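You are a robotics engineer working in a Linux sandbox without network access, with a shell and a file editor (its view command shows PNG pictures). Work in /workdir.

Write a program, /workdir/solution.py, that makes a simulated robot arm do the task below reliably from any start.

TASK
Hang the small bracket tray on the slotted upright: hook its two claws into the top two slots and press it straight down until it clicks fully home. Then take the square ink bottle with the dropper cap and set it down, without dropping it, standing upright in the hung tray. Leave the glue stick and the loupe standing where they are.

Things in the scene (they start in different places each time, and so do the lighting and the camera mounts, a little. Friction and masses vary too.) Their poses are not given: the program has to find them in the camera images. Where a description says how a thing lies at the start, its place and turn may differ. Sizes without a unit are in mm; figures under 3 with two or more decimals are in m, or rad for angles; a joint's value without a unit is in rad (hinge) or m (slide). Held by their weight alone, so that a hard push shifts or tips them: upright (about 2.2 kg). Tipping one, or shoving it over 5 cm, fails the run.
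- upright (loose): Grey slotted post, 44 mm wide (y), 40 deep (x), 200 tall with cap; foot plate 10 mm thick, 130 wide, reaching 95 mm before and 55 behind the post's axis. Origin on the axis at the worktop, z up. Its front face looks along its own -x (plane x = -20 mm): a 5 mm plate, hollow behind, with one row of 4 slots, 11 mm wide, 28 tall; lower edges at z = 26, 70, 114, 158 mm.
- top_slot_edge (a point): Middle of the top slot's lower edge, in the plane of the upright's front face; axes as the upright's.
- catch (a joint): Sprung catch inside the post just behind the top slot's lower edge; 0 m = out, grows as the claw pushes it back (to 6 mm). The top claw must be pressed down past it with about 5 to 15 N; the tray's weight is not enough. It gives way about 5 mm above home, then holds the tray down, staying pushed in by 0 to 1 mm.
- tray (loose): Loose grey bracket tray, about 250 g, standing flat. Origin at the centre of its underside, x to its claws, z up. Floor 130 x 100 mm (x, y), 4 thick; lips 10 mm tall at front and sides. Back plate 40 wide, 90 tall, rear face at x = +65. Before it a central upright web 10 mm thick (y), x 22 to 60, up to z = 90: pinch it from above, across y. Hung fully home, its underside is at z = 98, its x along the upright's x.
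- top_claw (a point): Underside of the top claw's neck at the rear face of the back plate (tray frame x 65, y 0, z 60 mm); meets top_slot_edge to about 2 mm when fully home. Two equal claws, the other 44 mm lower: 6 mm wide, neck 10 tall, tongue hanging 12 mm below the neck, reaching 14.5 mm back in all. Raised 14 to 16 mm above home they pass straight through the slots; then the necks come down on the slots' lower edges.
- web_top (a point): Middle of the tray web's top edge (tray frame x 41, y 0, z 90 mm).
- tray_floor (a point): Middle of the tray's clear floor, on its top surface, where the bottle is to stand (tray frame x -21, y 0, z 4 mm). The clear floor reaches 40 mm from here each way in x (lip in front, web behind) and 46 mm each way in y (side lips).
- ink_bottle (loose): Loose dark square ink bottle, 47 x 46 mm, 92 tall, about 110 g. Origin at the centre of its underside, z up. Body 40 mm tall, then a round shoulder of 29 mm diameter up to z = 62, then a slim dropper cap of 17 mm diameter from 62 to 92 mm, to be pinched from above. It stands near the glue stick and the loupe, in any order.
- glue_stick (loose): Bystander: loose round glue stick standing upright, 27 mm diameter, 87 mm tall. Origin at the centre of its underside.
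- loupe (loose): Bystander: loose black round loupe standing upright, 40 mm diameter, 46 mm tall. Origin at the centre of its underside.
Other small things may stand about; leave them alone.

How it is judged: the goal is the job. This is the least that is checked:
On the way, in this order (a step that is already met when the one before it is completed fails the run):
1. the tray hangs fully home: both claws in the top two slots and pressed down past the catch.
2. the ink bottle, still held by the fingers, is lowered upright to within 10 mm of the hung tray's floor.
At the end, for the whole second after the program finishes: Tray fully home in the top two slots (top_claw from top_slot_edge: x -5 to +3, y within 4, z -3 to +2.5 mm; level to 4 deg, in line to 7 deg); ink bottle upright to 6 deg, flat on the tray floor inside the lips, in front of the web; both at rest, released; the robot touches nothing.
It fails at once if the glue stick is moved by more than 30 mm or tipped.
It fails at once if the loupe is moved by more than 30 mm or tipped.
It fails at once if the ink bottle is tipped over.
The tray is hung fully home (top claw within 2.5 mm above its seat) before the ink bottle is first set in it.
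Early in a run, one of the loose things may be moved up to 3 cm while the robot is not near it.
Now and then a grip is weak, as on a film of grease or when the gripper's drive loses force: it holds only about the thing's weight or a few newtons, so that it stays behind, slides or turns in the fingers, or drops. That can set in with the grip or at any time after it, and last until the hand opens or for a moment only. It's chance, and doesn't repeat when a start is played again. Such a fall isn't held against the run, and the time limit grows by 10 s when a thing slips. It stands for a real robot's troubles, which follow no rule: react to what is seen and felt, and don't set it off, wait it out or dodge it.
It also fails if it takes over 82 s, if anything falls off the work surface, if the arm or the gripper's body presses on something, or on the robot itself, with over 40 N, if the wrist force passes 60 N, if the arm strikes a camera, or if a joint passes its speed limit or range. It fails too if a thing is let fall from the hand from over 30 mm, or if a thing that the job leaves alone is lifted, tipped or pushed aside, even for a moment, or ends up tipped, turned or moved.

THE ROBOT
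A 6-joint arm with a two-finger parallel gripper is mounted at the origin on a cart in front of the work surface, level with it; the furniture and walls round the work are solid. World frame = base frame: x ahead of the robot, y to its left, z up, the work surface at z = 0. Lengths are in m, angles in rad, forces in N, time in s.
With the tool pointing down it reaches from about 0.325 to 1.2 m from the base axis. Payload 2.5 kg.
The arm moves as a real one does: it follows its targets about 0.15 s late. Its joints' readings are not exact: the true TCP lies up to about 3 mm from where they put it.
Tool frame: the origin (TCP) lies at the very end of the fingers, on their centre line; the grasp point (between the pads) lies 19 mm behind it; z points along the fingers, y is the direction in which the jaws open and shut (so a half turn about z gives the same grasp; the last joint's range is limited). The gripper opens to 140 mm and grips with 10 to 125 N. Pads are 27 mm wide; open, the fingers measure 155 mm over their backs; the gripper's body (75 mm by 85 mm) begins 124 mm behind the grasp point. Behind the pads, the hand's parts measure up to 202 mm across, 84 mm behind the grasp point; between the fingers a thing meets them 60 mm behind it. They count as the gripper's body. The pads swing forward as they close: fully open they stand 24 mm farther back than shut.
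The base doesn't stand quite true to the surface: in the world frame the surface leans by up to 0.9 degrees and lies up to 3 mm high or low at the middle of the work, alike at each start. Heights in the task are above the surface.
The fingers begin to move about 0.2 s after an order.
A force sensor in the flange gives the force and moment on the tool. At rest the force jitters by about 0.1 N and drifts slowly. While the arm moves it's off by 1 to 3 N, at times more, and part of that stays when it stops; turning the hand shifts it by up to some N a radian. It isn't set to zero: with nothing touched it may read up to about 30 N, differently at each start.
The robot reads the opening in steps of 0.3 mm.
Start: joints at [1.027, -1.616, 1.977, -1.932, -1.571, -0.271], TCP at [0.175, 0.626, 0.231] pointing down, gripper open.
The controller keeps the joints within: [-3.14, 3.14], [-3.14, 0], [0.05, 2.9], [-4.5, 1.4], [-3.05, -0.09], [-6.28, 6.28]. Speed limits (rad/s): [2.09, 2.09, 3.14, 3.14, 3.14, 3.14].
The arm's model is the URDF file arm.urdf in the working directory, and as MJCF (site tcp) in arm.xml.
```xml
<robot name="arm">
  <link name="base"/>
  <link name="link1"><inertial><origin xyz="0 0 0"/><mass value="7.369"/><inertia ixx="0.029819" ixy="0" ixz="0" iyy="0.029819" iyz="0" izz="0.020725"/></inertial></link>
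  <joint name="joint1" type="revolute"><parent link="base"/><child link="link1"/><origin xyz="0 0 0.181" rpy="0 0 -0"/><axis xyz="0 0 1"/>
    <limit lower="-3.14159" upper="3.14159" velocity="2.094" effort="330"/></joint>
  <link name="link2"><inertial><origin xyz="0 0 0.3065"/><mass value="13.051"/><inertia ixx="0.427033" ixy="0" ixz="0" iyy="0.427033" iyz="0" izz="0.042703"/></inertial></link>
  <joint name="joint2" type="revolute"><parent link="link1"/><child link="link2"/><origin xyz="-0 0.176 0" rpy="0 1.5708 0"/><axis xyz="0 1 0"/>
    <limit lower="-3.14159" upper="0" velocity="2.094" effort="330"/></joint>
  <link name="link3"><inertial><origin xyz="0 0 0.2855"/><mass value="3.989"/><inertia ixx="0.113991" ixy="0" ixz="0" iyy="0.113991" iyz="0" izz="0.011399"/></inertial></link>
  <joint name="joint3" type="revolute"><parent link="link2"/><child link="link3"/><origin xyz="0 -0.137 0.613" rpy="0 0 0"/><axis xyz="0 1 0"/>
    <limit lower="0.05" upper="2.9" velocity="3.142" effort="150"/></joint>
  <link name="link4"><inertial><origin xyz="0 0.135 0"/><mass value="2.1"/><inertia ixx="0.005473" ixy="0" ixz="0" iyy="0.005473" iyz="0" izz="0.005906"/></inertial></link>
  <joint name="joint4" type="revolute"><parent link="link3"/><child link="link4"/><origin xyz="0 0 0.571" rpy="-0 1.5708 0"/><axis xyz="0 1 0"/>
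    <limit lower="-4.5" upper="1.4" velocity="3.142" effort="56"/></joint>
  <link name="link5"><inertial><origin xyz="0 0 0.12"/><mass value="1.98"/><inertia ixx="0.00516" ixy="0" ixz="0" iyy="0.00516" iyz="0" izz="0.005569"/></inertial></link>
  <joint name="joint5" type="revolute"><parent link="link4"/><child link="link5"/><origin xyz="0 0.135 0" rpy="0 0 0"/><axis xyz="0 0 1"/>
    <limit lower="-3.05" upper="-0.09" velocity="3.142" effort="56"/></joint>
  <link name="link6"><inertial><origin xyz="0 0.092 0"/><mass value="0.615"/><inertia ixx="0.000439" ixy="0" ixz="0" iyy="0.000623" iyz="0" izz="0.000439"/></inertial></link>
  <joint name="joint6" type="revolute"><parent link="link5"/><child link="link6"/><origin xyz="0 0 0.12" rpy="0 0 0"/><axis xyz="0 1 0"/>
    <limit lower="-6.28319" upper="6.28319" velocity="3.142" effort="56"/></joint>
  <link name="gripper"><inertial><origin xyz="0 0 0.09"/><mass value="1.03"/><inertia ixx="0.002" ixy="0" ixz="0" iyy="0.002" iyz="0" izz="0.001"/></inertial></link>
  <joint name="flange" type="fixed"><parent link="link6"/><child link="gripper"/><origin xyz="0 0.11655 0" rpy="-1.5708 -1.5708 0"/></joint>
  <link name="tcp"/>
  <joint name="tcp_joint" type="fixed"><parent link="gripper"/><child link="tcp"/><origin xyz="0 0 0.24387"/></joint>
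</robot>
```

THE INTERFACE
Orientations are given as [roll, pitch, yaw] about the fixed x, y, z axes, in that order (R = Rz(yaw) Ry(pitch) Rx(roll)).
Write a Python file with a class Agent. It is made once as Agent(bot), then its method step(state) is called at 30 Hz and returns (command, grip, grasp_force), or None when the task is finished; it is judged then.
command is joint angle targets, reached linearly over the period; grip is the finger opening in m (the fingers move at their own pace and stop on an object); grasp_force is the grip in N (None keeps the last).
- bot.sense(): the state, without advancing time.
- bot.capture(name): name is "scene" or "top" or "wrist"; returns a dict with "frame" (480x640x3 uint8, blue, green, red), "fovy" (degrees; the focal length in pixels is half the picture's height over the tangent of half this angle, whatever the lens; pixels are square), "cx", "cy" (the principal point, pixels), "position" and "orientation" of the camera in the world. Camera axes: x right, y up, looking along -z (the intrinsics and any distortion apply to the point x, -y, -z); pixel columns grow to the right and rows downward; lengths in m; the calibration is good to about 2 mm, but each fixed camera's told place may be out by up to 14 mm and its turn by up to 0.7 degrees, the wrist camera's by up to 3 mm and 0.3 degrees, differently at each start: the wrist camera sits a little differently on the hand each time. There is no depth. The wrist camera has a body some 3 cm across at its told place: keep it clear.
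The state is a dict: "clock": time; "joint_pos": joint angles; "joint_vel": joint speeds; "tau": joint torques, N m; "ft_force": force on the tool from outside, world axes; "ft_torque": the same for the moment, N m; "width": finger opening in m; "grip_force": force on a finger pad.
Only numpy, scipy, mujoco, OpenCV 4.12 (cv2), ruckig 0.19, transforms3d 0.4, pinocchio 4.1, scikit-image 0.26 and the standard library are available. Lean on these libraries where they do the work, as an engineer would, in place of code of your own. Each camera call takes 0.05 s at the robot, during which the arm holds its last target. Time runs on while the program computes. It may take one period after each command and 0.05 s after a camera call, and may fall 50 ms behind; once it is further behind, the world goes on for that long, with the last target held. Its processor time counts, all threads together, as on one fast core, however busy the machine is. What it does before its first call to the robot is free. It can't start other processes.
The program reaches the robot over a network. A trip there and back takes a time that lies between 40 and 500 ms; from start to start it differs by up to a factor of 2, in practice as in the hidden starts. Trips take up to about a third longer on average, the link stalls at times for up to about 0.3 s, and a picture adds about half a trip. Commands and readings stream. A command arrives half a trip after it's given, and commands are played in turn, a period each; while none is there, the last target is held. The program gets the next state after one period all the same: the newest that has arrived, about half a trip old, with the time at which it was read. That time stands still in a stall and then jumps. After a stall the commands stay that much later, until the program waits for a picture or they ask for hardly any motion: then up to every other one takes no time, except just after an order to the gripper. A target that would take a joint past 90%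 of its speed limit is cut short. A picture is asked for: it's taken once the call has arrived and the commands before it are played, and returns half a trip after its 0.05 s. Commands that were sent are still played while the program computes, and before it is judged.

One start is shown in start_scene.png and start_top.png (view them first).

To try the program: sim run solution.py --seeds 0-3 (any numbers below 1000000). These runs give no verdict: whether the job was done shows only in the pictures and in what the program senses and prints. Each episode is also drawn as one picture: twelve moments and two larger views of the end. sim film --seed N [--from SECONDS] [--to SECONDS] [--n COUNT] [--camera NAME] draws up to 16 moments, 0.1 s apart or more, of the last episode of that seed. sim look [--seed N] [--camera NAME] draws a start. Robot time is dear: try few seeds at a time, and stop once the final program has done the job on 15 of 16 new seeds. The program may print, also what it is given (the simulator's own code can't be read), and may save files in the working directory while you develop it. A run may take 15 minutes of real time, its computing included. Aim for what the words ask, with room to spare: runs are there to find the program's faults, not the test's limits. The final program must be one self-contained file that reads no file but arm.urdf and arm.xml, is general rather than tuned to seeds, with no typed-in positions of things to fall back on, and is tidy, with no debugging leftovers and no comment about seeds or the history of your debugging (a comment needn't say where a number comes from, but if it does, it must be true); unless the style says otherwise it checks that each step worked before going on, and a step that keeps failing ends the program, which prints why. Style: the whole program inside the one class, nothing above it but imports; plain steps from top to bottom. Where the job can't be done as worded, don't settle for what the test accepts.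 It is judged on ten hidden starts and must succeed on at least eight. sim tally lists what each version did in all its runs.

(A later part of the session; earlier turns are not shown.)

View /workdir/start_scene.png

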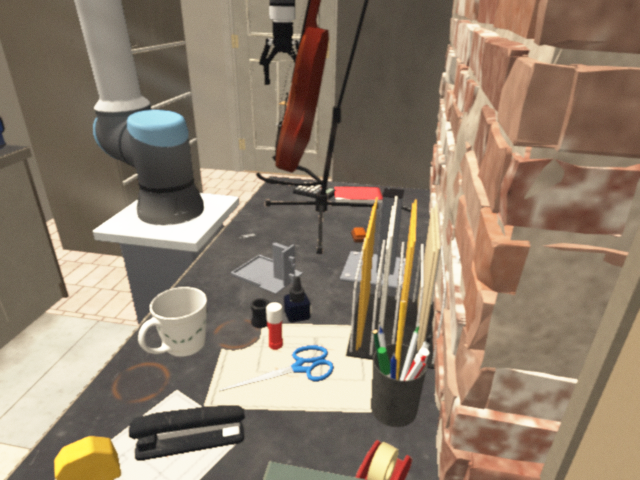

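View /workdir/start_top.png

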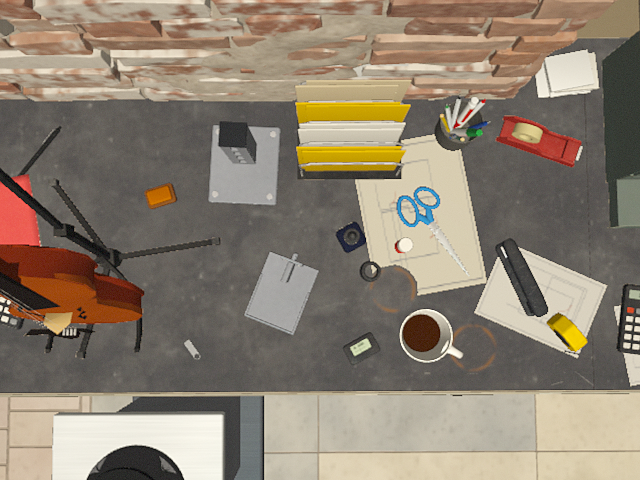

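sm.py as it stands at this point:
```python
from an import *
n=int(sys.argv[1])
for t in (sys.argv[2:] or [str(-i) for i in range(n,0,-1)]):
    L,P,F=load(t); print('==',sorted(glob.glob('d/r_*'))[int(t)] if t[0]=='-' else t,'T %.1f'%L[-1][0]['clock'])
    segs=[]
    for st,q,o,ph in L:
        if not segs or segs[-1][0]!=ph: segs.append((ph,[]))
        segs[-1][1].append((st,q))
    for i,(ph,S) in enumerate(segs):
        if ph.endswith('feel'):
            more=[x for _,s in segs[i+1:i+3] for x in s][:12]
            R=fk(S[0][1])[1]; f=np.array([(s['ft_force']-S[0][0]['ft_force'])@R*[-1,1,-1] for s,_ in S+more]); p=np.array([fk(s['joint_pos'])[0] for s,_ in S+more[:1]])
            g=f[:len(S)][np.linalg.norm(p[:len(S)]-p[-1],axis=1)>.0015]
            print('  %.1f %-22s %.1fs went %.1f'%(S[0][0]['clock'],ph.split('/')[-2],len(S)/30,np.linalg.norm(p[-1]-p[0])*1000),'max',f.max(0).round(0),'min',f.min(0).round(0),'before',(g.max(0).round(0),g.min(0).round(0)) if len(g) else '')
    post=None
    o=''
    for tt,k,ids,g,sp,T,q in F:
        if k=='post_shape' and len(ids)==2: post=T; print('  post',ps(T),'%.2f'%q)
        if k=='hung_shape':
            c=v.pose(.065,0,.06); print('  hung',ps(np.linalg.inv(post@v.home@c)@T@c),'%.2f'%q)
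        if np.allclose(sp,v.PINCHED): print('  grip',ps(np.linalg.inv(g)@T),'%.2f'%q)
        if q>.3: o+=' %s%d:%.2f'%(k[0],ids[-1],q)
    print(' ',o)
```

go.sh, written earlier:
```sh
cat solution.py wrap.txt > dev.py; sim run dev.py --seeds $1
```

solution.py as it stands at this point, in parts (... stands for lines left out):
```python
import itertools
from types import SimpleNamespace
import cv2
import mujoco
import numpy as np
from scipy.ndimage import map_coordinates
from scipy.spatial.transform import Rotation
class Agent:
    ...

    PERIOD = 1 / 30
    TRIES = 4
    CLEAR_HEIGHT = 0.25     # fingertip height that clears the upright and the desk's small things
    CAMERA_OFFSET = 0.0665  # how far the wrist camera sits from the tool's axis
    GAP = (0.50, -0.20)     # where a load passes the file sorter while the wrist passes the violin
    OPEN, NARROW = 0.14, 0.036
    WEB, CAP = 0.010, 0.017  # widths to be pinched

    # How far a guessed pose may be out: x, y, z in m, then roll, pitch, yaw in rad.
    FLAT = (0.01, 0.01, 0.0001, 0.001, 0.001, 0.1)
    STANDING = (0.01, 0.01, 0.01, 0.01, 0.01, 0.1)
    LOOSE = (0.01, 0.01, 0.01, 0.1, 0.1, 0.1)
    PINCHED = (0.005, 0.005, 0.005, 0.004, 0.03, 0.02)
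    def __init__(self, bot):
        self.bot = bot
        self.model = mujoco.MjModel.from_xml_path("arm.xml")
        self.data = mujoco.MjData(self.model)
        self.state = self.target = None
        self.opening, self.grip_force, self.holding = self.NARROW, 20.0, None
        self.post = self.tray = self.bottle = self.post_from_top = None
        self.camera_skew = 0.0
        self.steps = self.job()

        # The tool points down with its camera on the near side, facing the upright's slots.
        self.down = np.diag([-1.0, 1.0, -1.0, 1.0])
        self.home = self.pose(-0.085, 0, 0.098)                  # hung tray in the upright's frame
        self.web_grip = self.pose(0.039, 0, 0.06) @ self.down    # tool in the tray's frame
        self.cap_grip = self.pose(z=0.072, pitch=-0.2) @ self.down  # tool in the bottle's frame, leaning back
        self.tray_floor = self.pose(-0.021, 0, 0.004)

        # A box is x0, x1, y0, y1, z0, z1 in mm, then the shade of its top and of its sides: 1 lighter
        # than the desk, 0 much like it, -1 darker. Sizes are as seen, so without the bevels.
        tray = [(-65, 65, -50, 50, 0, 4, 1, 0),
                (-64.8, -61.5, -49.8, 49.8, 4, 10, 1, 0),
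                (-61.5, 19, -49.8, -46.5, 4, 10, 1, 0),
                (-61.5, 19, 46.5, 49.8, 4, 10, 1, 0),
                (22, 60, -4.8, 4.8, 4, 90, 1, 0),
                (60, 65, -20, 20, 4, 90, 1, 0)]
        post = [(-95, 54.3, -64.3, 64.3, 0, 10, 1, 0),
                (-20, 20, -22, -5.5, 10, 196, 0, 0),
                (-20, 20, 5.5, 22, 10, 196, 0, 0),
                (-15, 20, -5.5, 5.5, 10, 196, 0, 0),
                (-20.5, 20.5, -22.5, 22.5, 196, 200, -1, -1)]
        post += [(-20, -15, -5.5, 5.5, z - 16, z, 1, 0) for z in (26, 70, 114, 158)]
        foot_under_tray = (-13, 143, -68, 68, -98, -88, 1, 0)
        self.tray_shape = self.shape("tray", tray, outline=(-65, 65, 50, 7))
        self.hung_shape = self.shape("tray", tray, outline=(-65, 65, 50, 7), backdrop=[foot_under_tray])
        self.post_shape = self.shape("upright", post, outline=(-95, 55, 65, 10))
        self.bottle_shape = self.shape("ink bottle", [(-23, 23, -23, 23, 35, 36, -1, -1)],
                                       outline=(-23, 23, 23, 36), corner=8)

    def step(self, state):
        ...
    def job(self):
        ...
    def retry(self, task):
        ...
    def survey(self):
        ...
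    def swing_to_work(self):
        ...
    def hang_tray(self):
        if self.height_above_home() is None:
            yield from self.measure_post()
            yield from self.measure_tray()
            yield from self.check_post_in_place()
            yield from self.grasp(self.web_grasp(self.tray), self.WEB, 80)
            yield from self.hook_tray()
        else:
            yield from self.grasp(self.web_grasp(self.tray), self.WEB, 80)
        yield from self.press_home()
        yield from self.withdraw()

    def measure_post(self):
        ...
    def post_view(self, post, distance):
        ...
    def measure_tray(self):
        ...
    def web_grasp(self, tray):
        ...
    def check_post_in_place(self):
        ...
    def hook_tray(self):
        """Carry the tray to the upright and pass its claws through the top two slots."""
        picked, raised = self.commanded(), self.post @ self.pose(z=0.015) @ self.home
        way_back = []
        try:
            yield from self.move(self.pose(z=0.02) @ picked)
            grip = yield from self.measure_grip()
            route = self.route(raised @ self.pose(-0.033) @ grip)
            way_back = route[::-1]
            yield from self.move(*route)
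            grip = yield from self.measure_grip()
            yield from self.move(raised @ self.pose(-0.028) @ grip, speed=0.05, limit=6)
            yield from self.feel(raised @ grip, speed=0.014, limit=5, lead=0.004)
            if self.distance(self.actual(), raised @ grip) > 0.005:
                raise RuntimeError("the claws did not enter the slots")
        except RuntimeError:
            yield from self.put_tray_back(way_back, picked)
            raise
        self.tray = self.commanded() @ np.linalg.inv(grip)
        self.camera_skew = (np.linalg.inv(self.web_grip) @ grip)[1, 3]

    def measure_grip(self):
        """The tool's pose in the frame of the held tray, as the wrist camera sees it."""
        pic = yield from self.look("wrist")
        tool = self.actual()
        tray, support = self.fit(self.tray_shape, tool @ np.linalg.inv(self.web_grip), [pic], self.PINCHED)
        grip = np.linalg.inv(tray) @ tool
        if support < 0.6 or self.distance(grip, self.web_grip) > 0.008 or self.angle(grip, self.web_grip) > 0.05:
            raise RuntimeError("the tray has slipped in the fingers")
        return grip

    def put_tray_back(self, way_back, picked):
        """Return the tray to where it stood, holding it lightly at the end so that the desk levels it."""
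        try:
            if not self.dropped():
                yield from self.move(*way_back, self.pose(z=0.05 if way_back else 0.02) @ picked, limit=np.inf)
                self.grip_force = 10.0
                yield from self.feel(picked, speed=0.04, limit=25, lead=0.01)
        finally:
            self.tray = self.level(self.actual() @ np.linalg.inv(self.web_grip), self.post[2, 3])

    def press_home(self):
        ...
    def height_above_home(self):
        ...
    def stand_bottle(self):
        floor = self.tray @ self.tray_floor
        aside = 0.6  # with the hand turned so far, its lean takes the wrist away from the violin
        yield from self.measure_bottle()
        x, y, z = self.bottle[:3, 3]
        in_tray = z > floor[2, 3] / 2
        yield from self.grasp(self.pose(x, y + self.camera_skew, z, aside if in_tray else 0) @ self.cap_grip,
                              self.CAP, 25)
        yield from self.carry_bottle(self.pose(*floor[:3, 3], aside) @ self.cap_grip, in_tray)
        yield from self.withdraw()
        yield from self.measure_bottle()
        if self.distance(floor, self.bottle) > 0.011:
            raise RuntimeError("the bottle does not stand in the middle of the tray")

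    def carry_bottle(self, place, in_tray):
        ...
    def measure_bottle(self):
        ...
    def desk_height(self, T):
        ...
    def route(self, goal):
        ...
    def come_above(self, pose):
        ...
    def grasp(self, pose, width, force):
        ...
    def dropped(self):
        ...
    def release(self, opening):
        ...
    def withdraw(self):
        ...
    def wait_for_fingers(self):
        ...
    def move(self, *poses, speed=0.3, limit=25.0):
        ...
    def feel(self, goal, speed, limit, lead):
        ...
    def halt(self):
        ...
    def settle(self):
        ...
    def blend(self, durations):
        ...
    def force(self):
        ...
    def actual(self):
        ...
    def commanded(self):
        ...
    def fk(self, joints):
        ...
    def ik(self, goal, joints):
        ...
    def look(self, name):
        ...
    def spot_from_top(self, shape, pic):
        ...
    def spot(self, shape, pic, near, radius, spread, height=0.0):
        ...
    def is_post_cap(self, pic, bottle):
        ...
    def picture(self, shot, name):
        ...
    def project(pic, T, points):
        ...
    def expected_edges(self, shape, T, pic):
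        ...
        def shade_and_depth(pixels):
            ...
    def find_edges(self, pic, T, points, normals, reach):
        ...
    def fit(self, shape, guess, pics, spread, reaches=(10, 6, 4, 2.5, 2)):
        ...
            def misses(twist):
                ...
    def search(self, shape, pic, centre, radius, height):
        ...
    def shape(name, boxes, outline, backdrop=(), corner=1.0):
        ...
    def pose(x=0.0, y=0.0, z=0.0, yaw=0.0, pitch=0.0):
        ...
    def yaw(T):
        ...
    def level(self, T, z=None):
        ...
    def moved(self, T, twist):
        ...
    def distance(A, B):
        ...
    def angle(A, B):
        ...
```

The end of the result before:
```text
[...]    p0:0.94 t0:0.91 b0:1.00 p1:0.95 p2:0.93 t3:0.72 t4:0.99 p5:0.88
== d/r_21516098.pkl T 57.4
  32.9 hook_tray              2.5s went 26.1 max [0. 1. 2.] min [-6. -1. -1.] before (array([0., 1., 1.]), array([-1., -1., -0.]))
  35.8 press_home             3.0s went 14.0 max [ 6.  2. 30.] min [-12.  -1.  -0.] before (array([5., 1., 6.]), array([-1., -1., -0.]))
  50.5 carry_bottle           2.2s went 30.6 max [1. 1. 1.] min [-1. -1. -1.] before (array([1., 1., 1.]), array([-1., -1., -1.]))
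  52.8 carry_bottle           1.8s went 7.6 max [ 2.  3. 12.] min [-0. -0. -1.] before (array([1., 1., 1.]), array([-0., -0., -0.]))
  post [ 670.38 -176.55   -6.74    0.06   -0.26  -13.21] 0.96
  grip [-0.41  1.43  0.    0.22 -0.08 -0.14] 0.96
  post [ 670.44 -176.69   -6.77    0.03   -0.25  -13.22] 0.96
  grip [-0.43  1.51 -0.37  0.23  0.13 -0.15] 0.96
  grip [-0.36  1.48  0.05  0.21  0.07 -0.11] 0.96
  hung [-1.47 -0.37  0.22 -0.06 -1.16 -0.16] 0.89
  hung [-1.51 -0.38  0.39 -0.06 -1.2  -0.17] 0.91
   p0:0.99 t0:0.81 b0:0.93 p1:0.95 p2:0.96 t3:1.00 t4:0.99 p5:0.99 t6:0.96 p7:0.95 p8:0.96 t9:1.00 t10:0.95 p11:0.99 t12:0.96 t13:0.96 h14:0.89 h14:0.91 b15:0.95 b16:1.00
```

```bash
cd /workdir; python3 an.py -1 pf | sed -n '14,30p;/tray_shape/p'; sim film --seed 9 --from 0 --to 9 --n 12 --camera top; cp pics/part_*_9.png /tmp/ ; sim film --seed 9 --from 11.5 --to 13.58 --n 9 --camera wrist; sim film --seed 11 --from 15.5 --to 18 --n 9 --camera scene; ls -t pics | head -3
```

```text
10.93 hang_tray/measure_tray/come_above/move [ 404.1 -294.1  250. ] w 36.2 [-5.5  8.3 -7.3]
11.82 hang_tray/measure_tray/look/settle [ 406.  -295.2  140.3] w 35.9 [-5.4  7.7 -8.3]
12.22 hang_tray/measure_tray/look [ 405.9 -294.9  111.8] w 35.9 [-6.2  8.  -6.6]
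12.54 hang_tray/check_post_in_place/look [ 405.9 -295.   111.6] w 35.9 [-5.9  8.5 -6.8]
12.85 hang_tray/grasp/move [ 405.9 -295.   111.6] w 35.9 [-6.1  8.5 -7.1]
13.88 hang_tray/grasp/settle [ 405.4 -295.2   64.7] w 35.9 [-5.   8.9 -7.6]
14.22 hang_tray/grasp/wait_for_fingers [ 405.4 -295.2   54.3] w 35.9 [-6.   8.8 -6.6]
14.98 hang_tray/hook_tray/move [ 405.7 -295.6   54.5] w 7.3 [-5.2  8.9 -2.8]
15.35 hang_tray/hook_tray/measure_grip/look/settle [ 405.3 -294.9   57. ] w 7.3 [ -6.5   9.  -11.3]
15.75 hang_tray/hook_tray/measure_grip/look [ 405.4 -295.1   73.9] w 7.3 [-5.3  7.9 -9.9]
16.07 hang_tray/hook_tray/move [ 405.4 -295.    73.9] w 7.3 [-5.5  7.9 -9.8]
16.80 hang_tray/hook_tray/move/halt [ 405.7 -295.5  136.1] w 0.9 [-6.2  8.1 -7.2]
17.03 withdraw/release/wait_for_fingers [ 414.6 -286.8  163.6] w 0.0 [-5.6  8.8 -6.9]
17.54 withdraw/move [ 405.8 -295.4  136.2] w 34.0 [-5.5  8.3 -7.6]
18.37 hang_tray/measure_post/move [ 406.  -295.9  224. ] w 35.9 [-6.2  8.6 -6.6]
19.61 hang_tray/measure_post/look/settle [ 531.  -172.8  245.5] w 140.1 [-5.4  9.1 -7.1]
19.93 hang_tray/measure_post/look [ 543.6 -160.2  245. ] w 140.1 [-6.   8.5 -7.4]
0.2 tray_shape [0] [ 340.94 -265.32    0.      0.      0.    -18.05] 0.81
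10.1 tray_shape [3] [ 368.89 -283.35   -6.5    -0.08   -0.16  -17.57] 1.00
12.5 tray_shape [3, 4] [ 368.45 -283.59   -5.96   -0.06   -0.17  -17.53] 0.99
16.1 tray_shape [6] [ 368.38 -281.83   13.84    0.24   -0.24  -17.67] 0.96
23.8 tray_shape [9] [ 406.59 -294.6    -6.47   -0.08   -0.16  -27.2 ] 1.00
26.2 tray_shape [9, 10] [ 406.1  -295.22   -5.56    0.03   -0.3   -27.12] 0.95
29.7 tray_shape [12] [ 406.25 -293.51   13.89    0.25   -0.15  -27.27] 0.96
32.3 tray_shape [13] [ 554.93 -149.57  105.91    0.01   -0.28  -13.18] 0.96
picture: /workdir/pics/part_1_9.png
picture: /workdir/pics/part_2_9.png
picture: /workdir/pics/part_3_11.png
part_3_11.png
part_2_9.png
part_1_9.png
```

View /workdir/pics/part_1_9.png

View /workdir/pics/part_2_9.png

View /workdir/pics/part_3_11.png

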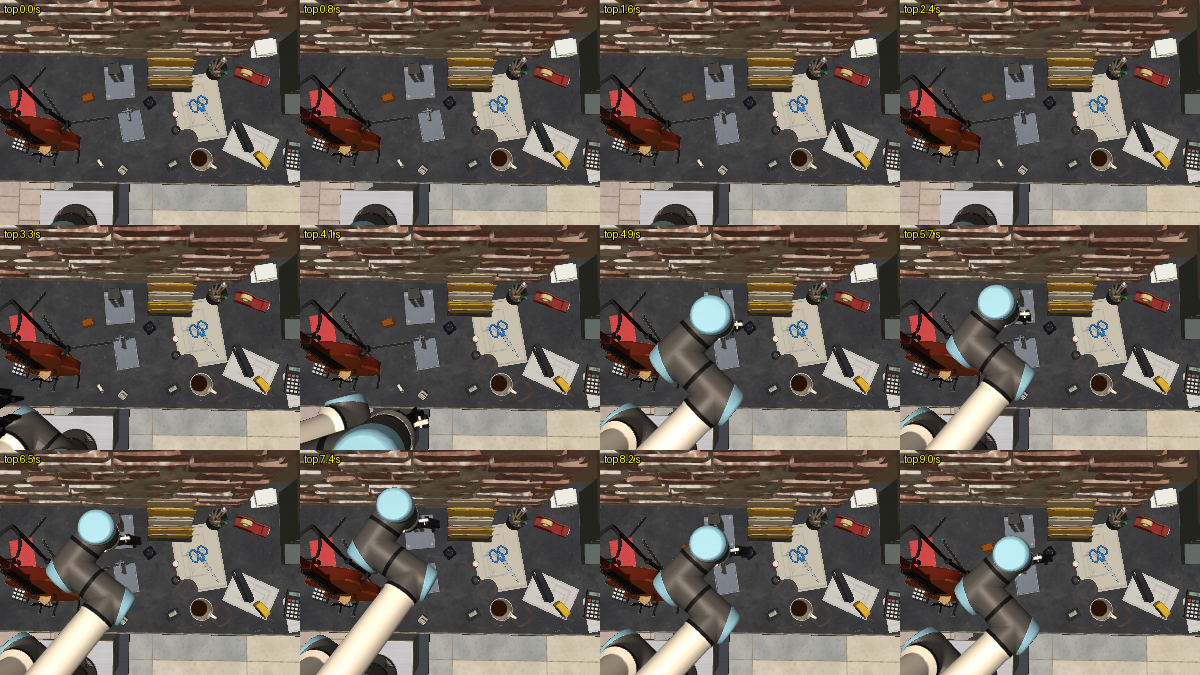

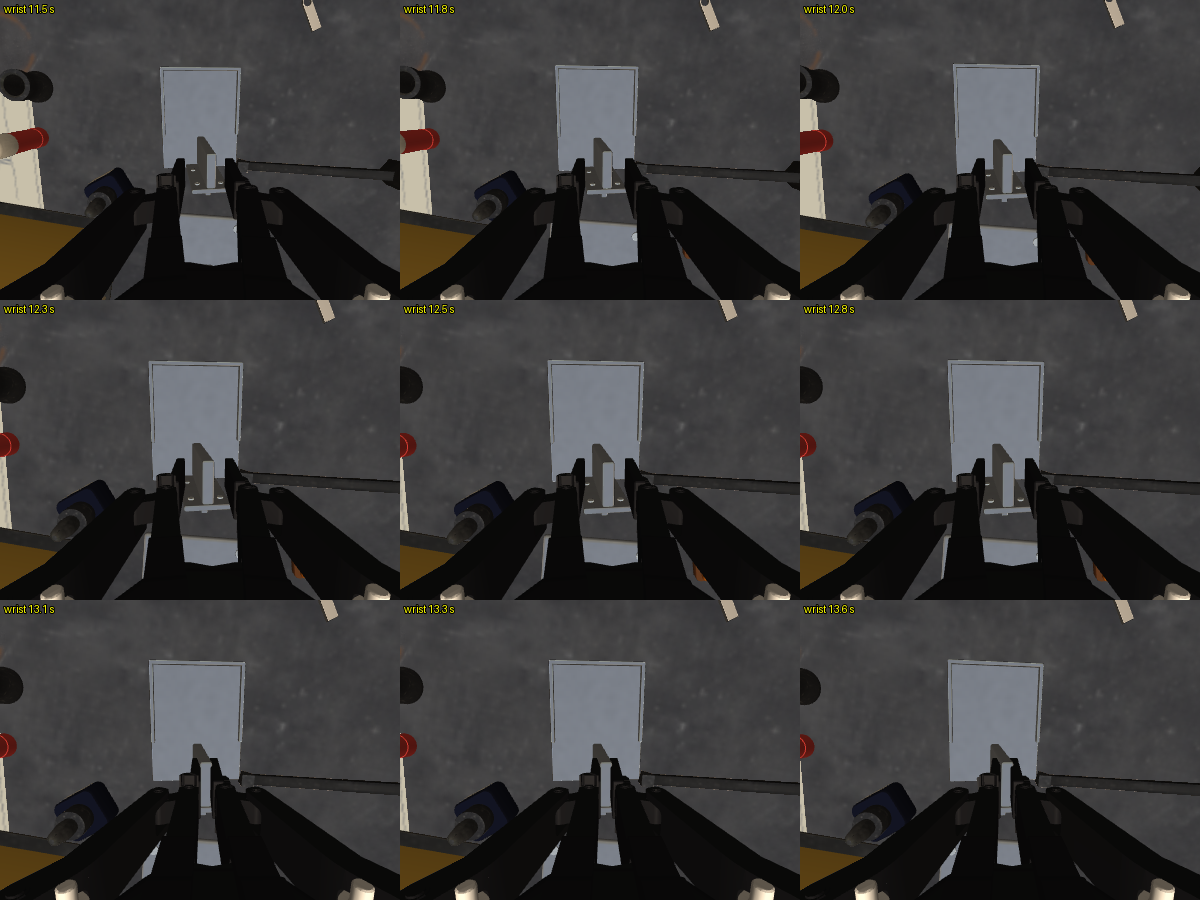

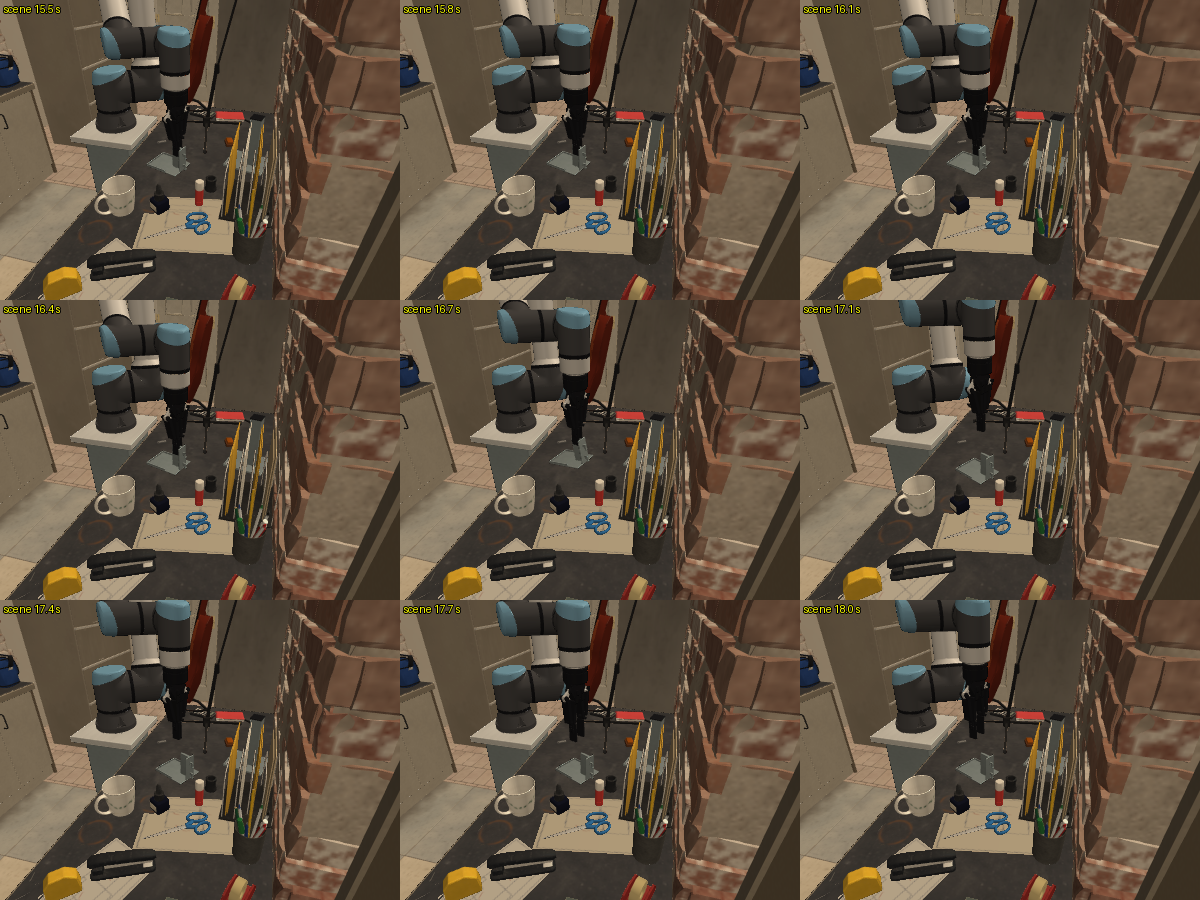

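```bash
cd /workdir; python3 - <<'E'
s=open('solution.py').read()
def R(a,b,n=1):
    global s
    assert s.count(a)>=1,a
    s=s.replace(a,b)
R('''            yield from self.grasp(self.web_grasp(self.tray), self.WEB, 80)
            yield from self.hook_tray()
        else:
            yield from self.grasp(self.web_grasp(self.tray), self.WEB, 80)
''','''            yield from self.grasp(self.web_grasp(self.tray), self.WEB, self.LIGHT)
            yield from self.hook_tray()
        else:
            yield from self.grasp(self.web_grasp(self.tray), self.WEB, self.FIRM)
''')
R("self.CAP, 25)","self.CAP, self.LIGHT)")
R("    WEB, CAP =","    LIGHT, FIRM = 25.0, 80.0  # grip forces\n    WEB, CAP =")
R("self.NARROW, 20.0, None","self.NARROW, self.LIGHT, None")
R('''        picked, raised = self.commanded(), self.post @ self.pose(z=0.015) @ self.home
        way_back = []
        try:
            yield from self.move(self.pose(z=0.02) @ picked)
''','''        raised = self.post @ self.pose(z=0.015) @ self.home
        way_back = []
        try:
            yield from self.lift_tray()
''')
R("self.put_tray_back(way_back, picked)","self.put_tray_back(way_back)")
R("def put_tray_back(self, way_back, picked)","def put_tray_back(self, way_back)")
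R("0.02) @ picked, limit=np.inf)","0.01) @ self.picked,\n                                     limit=np.inf)")
R("self.feel(picked,","self.feel(self.picked,")
R('''    def measure_grip(self):''','''    def lift_tray(self):
        """Lift the tray gently. If it resists, as when caught under the violin stand's foot, draw it aside."""
        self.picked = self.commanded()
        for _ in range(3):
            if not (yield from self.feel(self.pose(z=0.015) @ self.picked, speed=0.025, limit=9, lead=0.004)):
                self.grip_force = self.FIRM
                return
            self.picked = self.pose(y=-0.012) @ self.picked
            yield from self.feel(self.picked, speed=0.02, limit=25, lead=0.003)
        raise RuntimeError("the tray is stuck")

    def measure_grip(self):''')
R("self.post_from_top = None","self.post_from_top = self.picked = None")
open('solution.py','w').write(s)
E
sed -i 's/(len(s.F)!=s.ph and st\["clock"\]>9): s.ph=len(s.F); s.dump()/(os.path.exists("often") and len(s.L)%8==0 and 12<st["clock"]<20): s.dump()/' wrap.txt; touch often; sh go.sh 9; rm often; python3 sm.py 1; python3 an.py -1 F | head -70
```

```text
seed 9: ran (72.33 s, 0.52 s of it while the program computed)
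  peaks (forces smoothed over 0.04 s; joint_speed as a share of its limit): {'wrist_N': 47.37, 'joint_speed': 0.77}
  printed:
    37.3 s, hang_tray: the tray is stuck.
    Done: the tray hangs home and the ink bottle stands in it.
    tag 21532528
seed 9 drawn, picture: /workdir/pics/film_21_9.png
1 run
== d/r_21532528.pkl T 70.9
  13.3 lift_tray              0.2s went 0.7 max [10.  6.  0.] min [ -0.  -1. -28.] before 
  13.9 lift_tray              6.0s went 7.7 max [11. 18.  0.] min [ -0.  -0. -21.] before (array([10., 15.,  0.]), array([ -0.,  -0., -17.]))
  21.4 lift_tray              0.4s went 0.7 max [ 4.  2. 23.] min [-10.  -4. -12.] before 
  23.3 lift_tray              6.8s went 1.2 max [ 1. 13.  4.] min [-0. -0. -1.] before 
  31.6 lift_tray              0.2s went 0.2 max [ 6.  3. 23.] min [ -9. -29. -15.] before 
  33.4 lift_tray              2.6s went 24.6 max [3. 9. 3.] min [-0.  0. -4.] before (array([3., 9., 3.]), array([-0.,  0., -3.]))
  36.6 put_tray_back          0.7s went 9.7 max [1. 1. 3.] min [-0. -0. -0.] before (array([0., 1., 1.]), array([-0., -0., -0.]))
  47.4 lift_tray              1.3s went 14.5 max [1. 0. 0.] min [-1. -1. -7.] before (array([1., 0., 0.]), array([-1., -1., -6.]))
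  51.6 hook_tray              2.2s went 26.9 max [1. 0. 2.] min [-7. -2. -1.] before (array([1., 0., 1.]), array([-0., -1., -1.]))
  54.2 press_home             2.2s went 14.1 max [ 1.  5. 31.] min [-13.  -1.  -1.] before (array([0., 1., 7.]), array([-5., -1., -1.]))
  65.1 carry_bottle           3.2s went 35.6 max [ 1.  2. 12.] min [-0. -1. -1.] before (array([1., 1., 1.]), array([-0., -1., -1.]))
  post [ 651.28 -173.09   -3.78   -0.46    0.14    6.23] 0.93
  post [ 651.3  -173.04   -3.94   -0.45    0.14    6.24] 0.94
  grip [ 0.26  1.16  0.98 -0.12 -0.11  0.08] 0.98
  grip [ 0.18  1.08  0.61  0.01 -0.04 -0.02] 0.98
  hung [-2.07 -0.21  0.31 -0.16 -1.29 -0.59] 0.95
  hung [-2.1  -0.23  0.37 -0.14 -1.31 -0.6 ] 0.95
   p0:0.94 t0:0.91 b0:1.00 p1:0.95 p2:0.93 t3:0.72 t4:0.99 p5:0.88 p6:0.95 p7:0.94 t8:1.00 t9:0.99 p10:0.86 t11:0.98 t12:0.98 h13:0.95 h13:0.95 b14:1.00 b15:1.00
13.28 ok_tray/lift_tray/feel [ 463.2 -196.6   62. ] [ 463.3 -196.4   62.9] [-10.1  -3.  -17.5] 11.2
13.33 ok_tray/lift_tray/feel [ 463.2 -196.6   61.9] [ 463.3 -196.4   64.6] [-10.   -3.4 -17.5] 11.2
13.41 ok_tray/lift_tray/feel [ 463.1 -196.6   61.9] [ 463.3 -196.4   65.9] [-10.1  -3.2 -17.4] 11.2
13.47 ok_tray/lift_tray/feel [ 463.  -196.4   62.2] [ 463.3 -196.4   66.2] [ -9.5  -1.1 -23.1] 11.2
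13.54 /lift_tray/feel/settle [ 462.7 -195.9   62.7] [ 463.3 -196.4   62.4] [ -6.9   1.8 -32.9] 11.2
13.61 /lift_tray/feel/settle [ 462.3 -195.2   63.2] [ 463.3 -196.4   62.4] [ -4.2   3.7 -43.4] 11.6
13.68 /lift_tray/feel/settle [ 462.1 -194.9   63.3] [ 463.3 -196.4   62.4] [ -4.2   1.4 -40.6] 11.6
13.74 /lift_tray/feel/settle [ 462.5 -195.7   62.7] [ 463.3 -196.4   62.4] [ -7.5  -2.6 -27.5] 11.2
13.80 /lift_tray/feel/settle [ 462.8 -196.1   62.4] [ 463.3 -196.4   62.4] [ -9.   -2.8 -22. ] 11.2
13.87 /lift_tray/feel/settle [ 462.9 -196.4   62.2] [ 463.3 -196.4   62.4] [ -9.3  -2.7 -20.2] 11.2
13.94 ok_tray/lift_tray/feel [ 463.  -196.5   62.2] [ 463.3 -197.8   62.3] [ -9.6  -2.6 -19.8] 11.2
14.01 ok_tray/lift_tray/feel [ 463.  -196.5   62.1] [ 463.3 -199.1   62.3] [ -9.8  -2.9 -19.6] 11.2
14.07 ok_tray/lift_tray/feel [ 463.  -196.5   62.1] [ 463.3 -199.5   62.3] [ -9.7  -2.4 -19.6] 11.2
14.14 ok_tray/lift_tray/feel [ 463.  -196.9   62. ] [ 463.3 -199.9   62.3] [ -9.3   0.1 -21.3] 11.2
14.21 ok_tray/lift_tray/feel [ 462.9 -197.6   61.8] [ 463.3 -200.6   62.3] [ -8.2   2.1 -24.6] 11.2
14.27 ok_tray/lift_tray/feel [ 462.8 -198.1   61.6] [ 463.3 -201.1   62.3] [ -8.1   3.9 -25.5] 11.2
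14.33 ok_tray/lift_tray/feel [ 462.7 -198.4   61.4] [ 463.3 -201.4   62.3] [ -6.7   5.  -26.8] 10.9
14.41 ok_tray/lift_tray/feel [ 462.6 -198.9   61.2] [ 463.3 -201.9   62.2] [ -6.2   5.6 -28.3] 10.9
14.47 ok_tray/lift_tray/feel [ 462.5 -199.3   61.1] [ 463.3 -202.3   62.2] [ -6.5   6.3 -29.9] 10.9
14.54 ok_tray/lift_tray/feel [ 462.4 -199.6   61. ] [ 463.3 -202.7   62.2] [ -6.1   7.1 -30.6] 10.6
14.61 ok_tray/lift_tray/feel [ 462.4 -199.9   60.9] [ 463.3 -203.    62.2] [ -6.    7.5 -31.2] 10.6
14.68 ok_tray/lift_tray/feel [ 462.3 -200.2   60.8] [ 463.3 -203.3   62.2] [ -6.5   8.1 -30.6] 10.6
14.74 ok_tray/lift_tray/feel [ 462.3 -200.5   60.7] [ 463.3 -203.6   62.2] [ -5.7   9.1 -32.7] 10.3
14.81 ok_tray/lift_tray/feel [ 462.2 -200.8   60.6] [ 463.3 -203.8   62.2] [ -5.9   9.9 -33.2] 10.3
14.88 ok_tray/lift_tray/feel [ 462.2 -201.    60.5] [ 463.3 -204.    62.2] [ -6.1  10.7 -33.9] 10.3
14.94 ok_tray/lift_tray/feel [ 462.1 -201.2   60.4] [ 463.3 -204.2   62.2] [ -4.9  11.2 -34.4] 10.3
15.01 ok_tray/lift_tray/feel [ 462.1 -201.4   60.3] [ 463.3 -204.4   62.2] [ -5.2  11.6 -35.3] 10.3
15.07 ok_tray/lift_tray/feel [ 462.  -201.5   60.3] [ 463.3 -204.6   62.2] [ -5.2  11.8 -36.1] 10.3
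15.14 ok_tray/lift_tray/feel [ 462.  -201.7   60.2] [ 463.3 -204.8   62.2] [ -4.5  12.9 -36.4] 10.0
15.21 ok_tray/lift_tray/feel [ 462.  -201.9   60.2] [ 463.3 -204.9   62.2] [ -4.7  12.7 -36.5] 10.0
15.28 ok_tray/lift_tray/feel [ 461.9 -202.    60.1] [ 463.3 -205.    62.2] [ -4.4  13.4 -37.2] 10.0
15.34 ok_tray/lift_tray/feel [ 461.9 -202.1   60.1] [ 463.3 -205.2   62.2] [ -4.5  13.4 -38.1] 10.0
15.40 ok_tray/lift_tray/feel [ 461.9 -202.2   60. ] [ 463.3 -205.3   62.2] [ -4.3  13.8 -38. ] 10.0
15.47 ok_tray/lift_tray/feel [ 461.9 -202.3   60. ] [ 463.3 -205.4   62.2] [ -4.3  13.7 -38.2] 10.0
15.54 ok_tray/lift_tray/feel [ 461.9 -202.4   60. ] [ 463.3 -205.5   62.2] [ -4.2  13.9 -38.6] 10.0
15.61 ok_tray/lift_tray/feel [ 461.8 -202.5   59.9] [ 463.3 -205.6   62.2] [ -3.9  14.5 -39. ] 10.0
15.68 ok_tray/lift_tray/feel [ 461.8 -202.6   59.9] [ 463.3 -205.6   62.1] [ -3.8  15.1 -39.2] 10.0
15.73 ok_tray/lift_tray/feel [ 461.8 -202.6   59.9] [ 463.3 -205.7   62.1] [ -3.8  14.6 -39.3] 10.0
15.81 ok_tray/lift_tray/feel [ 461.8 -202.7   59.8] [ 463.3 -205.7   62.1] [ -3.8  14.9 -39.7] 10.0
15.88 ok_tray/lift_tray/feel [ 461.8 -202.8   59.8] [ 463.3 -205.8   62.1] [ -3.3  15.3 -39.3] 10.0
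15.94 ok_tray/lift_tray/feel [ 461.8 -202.8   59.8] [ 463.3 -205.9   62.1] [ -3.9  15.5 -39.7] 10.0
16.01 ok_tray/lift_tray/feel [ 461.8 -202.9   59.8] [ 463.3 -205.9   62.1] [ -3.8  15.4 -39.7] 10.0
16.07 ok_tray/lift_tray/feel [ 461.8 -202.9   59.8] [ 463.3 -206.    62.1] [ -3.8  15.6 -39.5] 9.7
16.14 ok_tray/lift_tray/feel [ 461.8 -203.    59.8] [ 463.3 -206.    62.1] [ -3.8  15.8 -40. ] 9.7
16.20 ok_tray/lift_tray/feel [ 461.7 -203.    59.8] [ 463.3 -206.    62.1] [ -3.9  15.8 -40.2] 9.7
16.27 ok_tray/lift_tray/feel [ 461.7 -203.    59.7] [ 463.3 -206.1   62.1] [ -3.8  16.  -39.9] 9.7
16.34 ok_tray/lift_tray/feel [ 461.7 -203.1   59.7] [ 463.3 -206.1   62.1] [ -3.7  15.9 -40.2] 9.7
16.41 ok_tray/lift_tray/feel [ 461.7 -203.1   59.7] [ 463.3 -206.1   62.1] [ -4.   16.1 -40.5] 9.7
16.48 ok_tray/lift_tray/feel [ 461.7 -203.1   59.7] [ 463.3 -206.1   62.1] [ -3.5  16.4 -40.4] 9.7
16.54 ok_tray/lift_tray/feel [ 461.7 -203.1   59.7] [ 463.3 -206.2   62.1] [ -3.4  16.  -40. ] 9.7
16.61 ok_tray/lift_tray/feel [ 461.7 -203.1   59.7] [ 463.3 -206.2   62.1] [ -3.8  16.4 -40.6] 9.7
16.68 ok_tray/lift_tray/feel [ 461.7 -203.2   59.7] [ 463.3 -206.2   62.1] [ -4.1  16.3 -40.8] 9.7
16.74 ok_tray/lift_tray/feel [ 461.7 -203.2   59.7] [ 463.3 -206.3   62.1] [ -3.8  15.8 -40.8] 9.7
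16.81 ok_tray/lift_tray/feel [ 461.7 -203.2   59.7] [ 463.3 -206.3   62.1] [ -4.1  16.2 -40.8] 9.7
16.88 ok_tray/lift_tray/feel [ 461.7 -203.2   59.7] [ 463.3 -206.3   62.1] [ -3.8  15.8 -40.8] 9.7
16.94 ok_tray/lift_tray/feel [ 461.7 -203.2   59.7] [ 463.3 -206.3   62.1] [ -3.7  16.1 -40.8] 9.7
17.01 ok_tray/lift_tray/feel [ 461.7 -203.3   59.7] [ 463.3 -206.3   62.1] [ -3.8  16.2 -40.9] 9.7
17.07 ok_tray/lift_tray/feel [ 461.7 -203.3   59.7] [ 463.3 -206.4   62.1] [ -3.9  16.2 -41. ] 9.7
17.14 ok_tray/lift_tray/feel [ 461.7 -203.3   59.6] [ 463.3 -206.4   62.1] [ -4.   16.4 -40.8] 9.7
17.21 ok_tray/lift_tray/feel [ 461.7 -203.3   59.6] [ 463.3 -206.4   62.1] [ -3.8  16.3 -41.1] 9.7
17.27 ok_tray/lift_tray/feel [ 461.7 -203.3   59.6] [ 463.3 -206.4   62.1] [ -3.9  16.3 -41.1] 9.7
17.34 ok_tray/lift_tray/feel [ 461.7 -203.3   59.6] [ 463.3 -206.4   62.1] [ -3.8  16.4 -41.2] 9.7
17.41 ok_tray/lift_tray/feel [ 461.7 -203.3   59.6] [ 463.3 -206.4   62.1] [ -3.7  16.5 -41. ] 9.7
17.48 ok_tray/lift_tray/feel [ 461.7 -203.3   59.6] [ 463.3 -206.4   62.1] [ -3.8  16.1 -41.2] 9.7
17.54 ok_tray/lift_tray/feel [ 461.7 -203.3   59.6] [ 463.3 -206.4   62.1] [ -4.1  16.1 -40.8] 9.7
17.61 ok_tray/lift_tray/feel [ 461.6 -203.4   59.6] [ 463.3 -206.4   62.1] [ -3.8  16.2 -40.4] 9.7
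17.68 ok_tray/lift_tray/feel [ 461.7 -203.4   59.6] [ 463.3 -206.4   62.1] [ -4.3  16.3 -40.5] 9.7
17.73 ok_tray/lift_tray/feel [ 461.6 -203.4   59.6] [ 463.3 -206.5   62.1] [ -4.1  16.5 -40.4] 9.7
17.81 ok_tray/lift_tray/feel [ 461.7 -203.4   59.6] [ 463.3 -206.5   62.1] [ -4.4  16.5 -40.2] 9.7
17.87 ok_tray/lift_tray/feel [ 461.7 -203.4   59.6] [ 463.3 -206.5   62.1] [ -4.5  16.5 -40.4] 9.7
Traceback (most recent call last):
  File "/workdir/an.py", line 31, in <module>
    if n%2: print('%.2f'%st['clock'],ph[-22:],(fk(st['joint_pos'])[0]*1000).round(1),(fk(q)[0]*1000).round(1),st['ft_force'].round(1),'%.1f'%(st['width']*1000))
            ~~~~~^^^^^^^^^^^^^^^^^^^^^^^^^^^^^^^^^^^^^^^^^^^^^^^^^^^^^^^^^^^^^^^^^^^^^^^^^^^^^^^^^^^^^^^^^^^^^^^^^^^^^^^^^^^^^^^^^^^^^^^^^^^^^^^^^^^^^^^^^^^^^^^
BrokenPipeError: [Errno 32] Broken pipe
```

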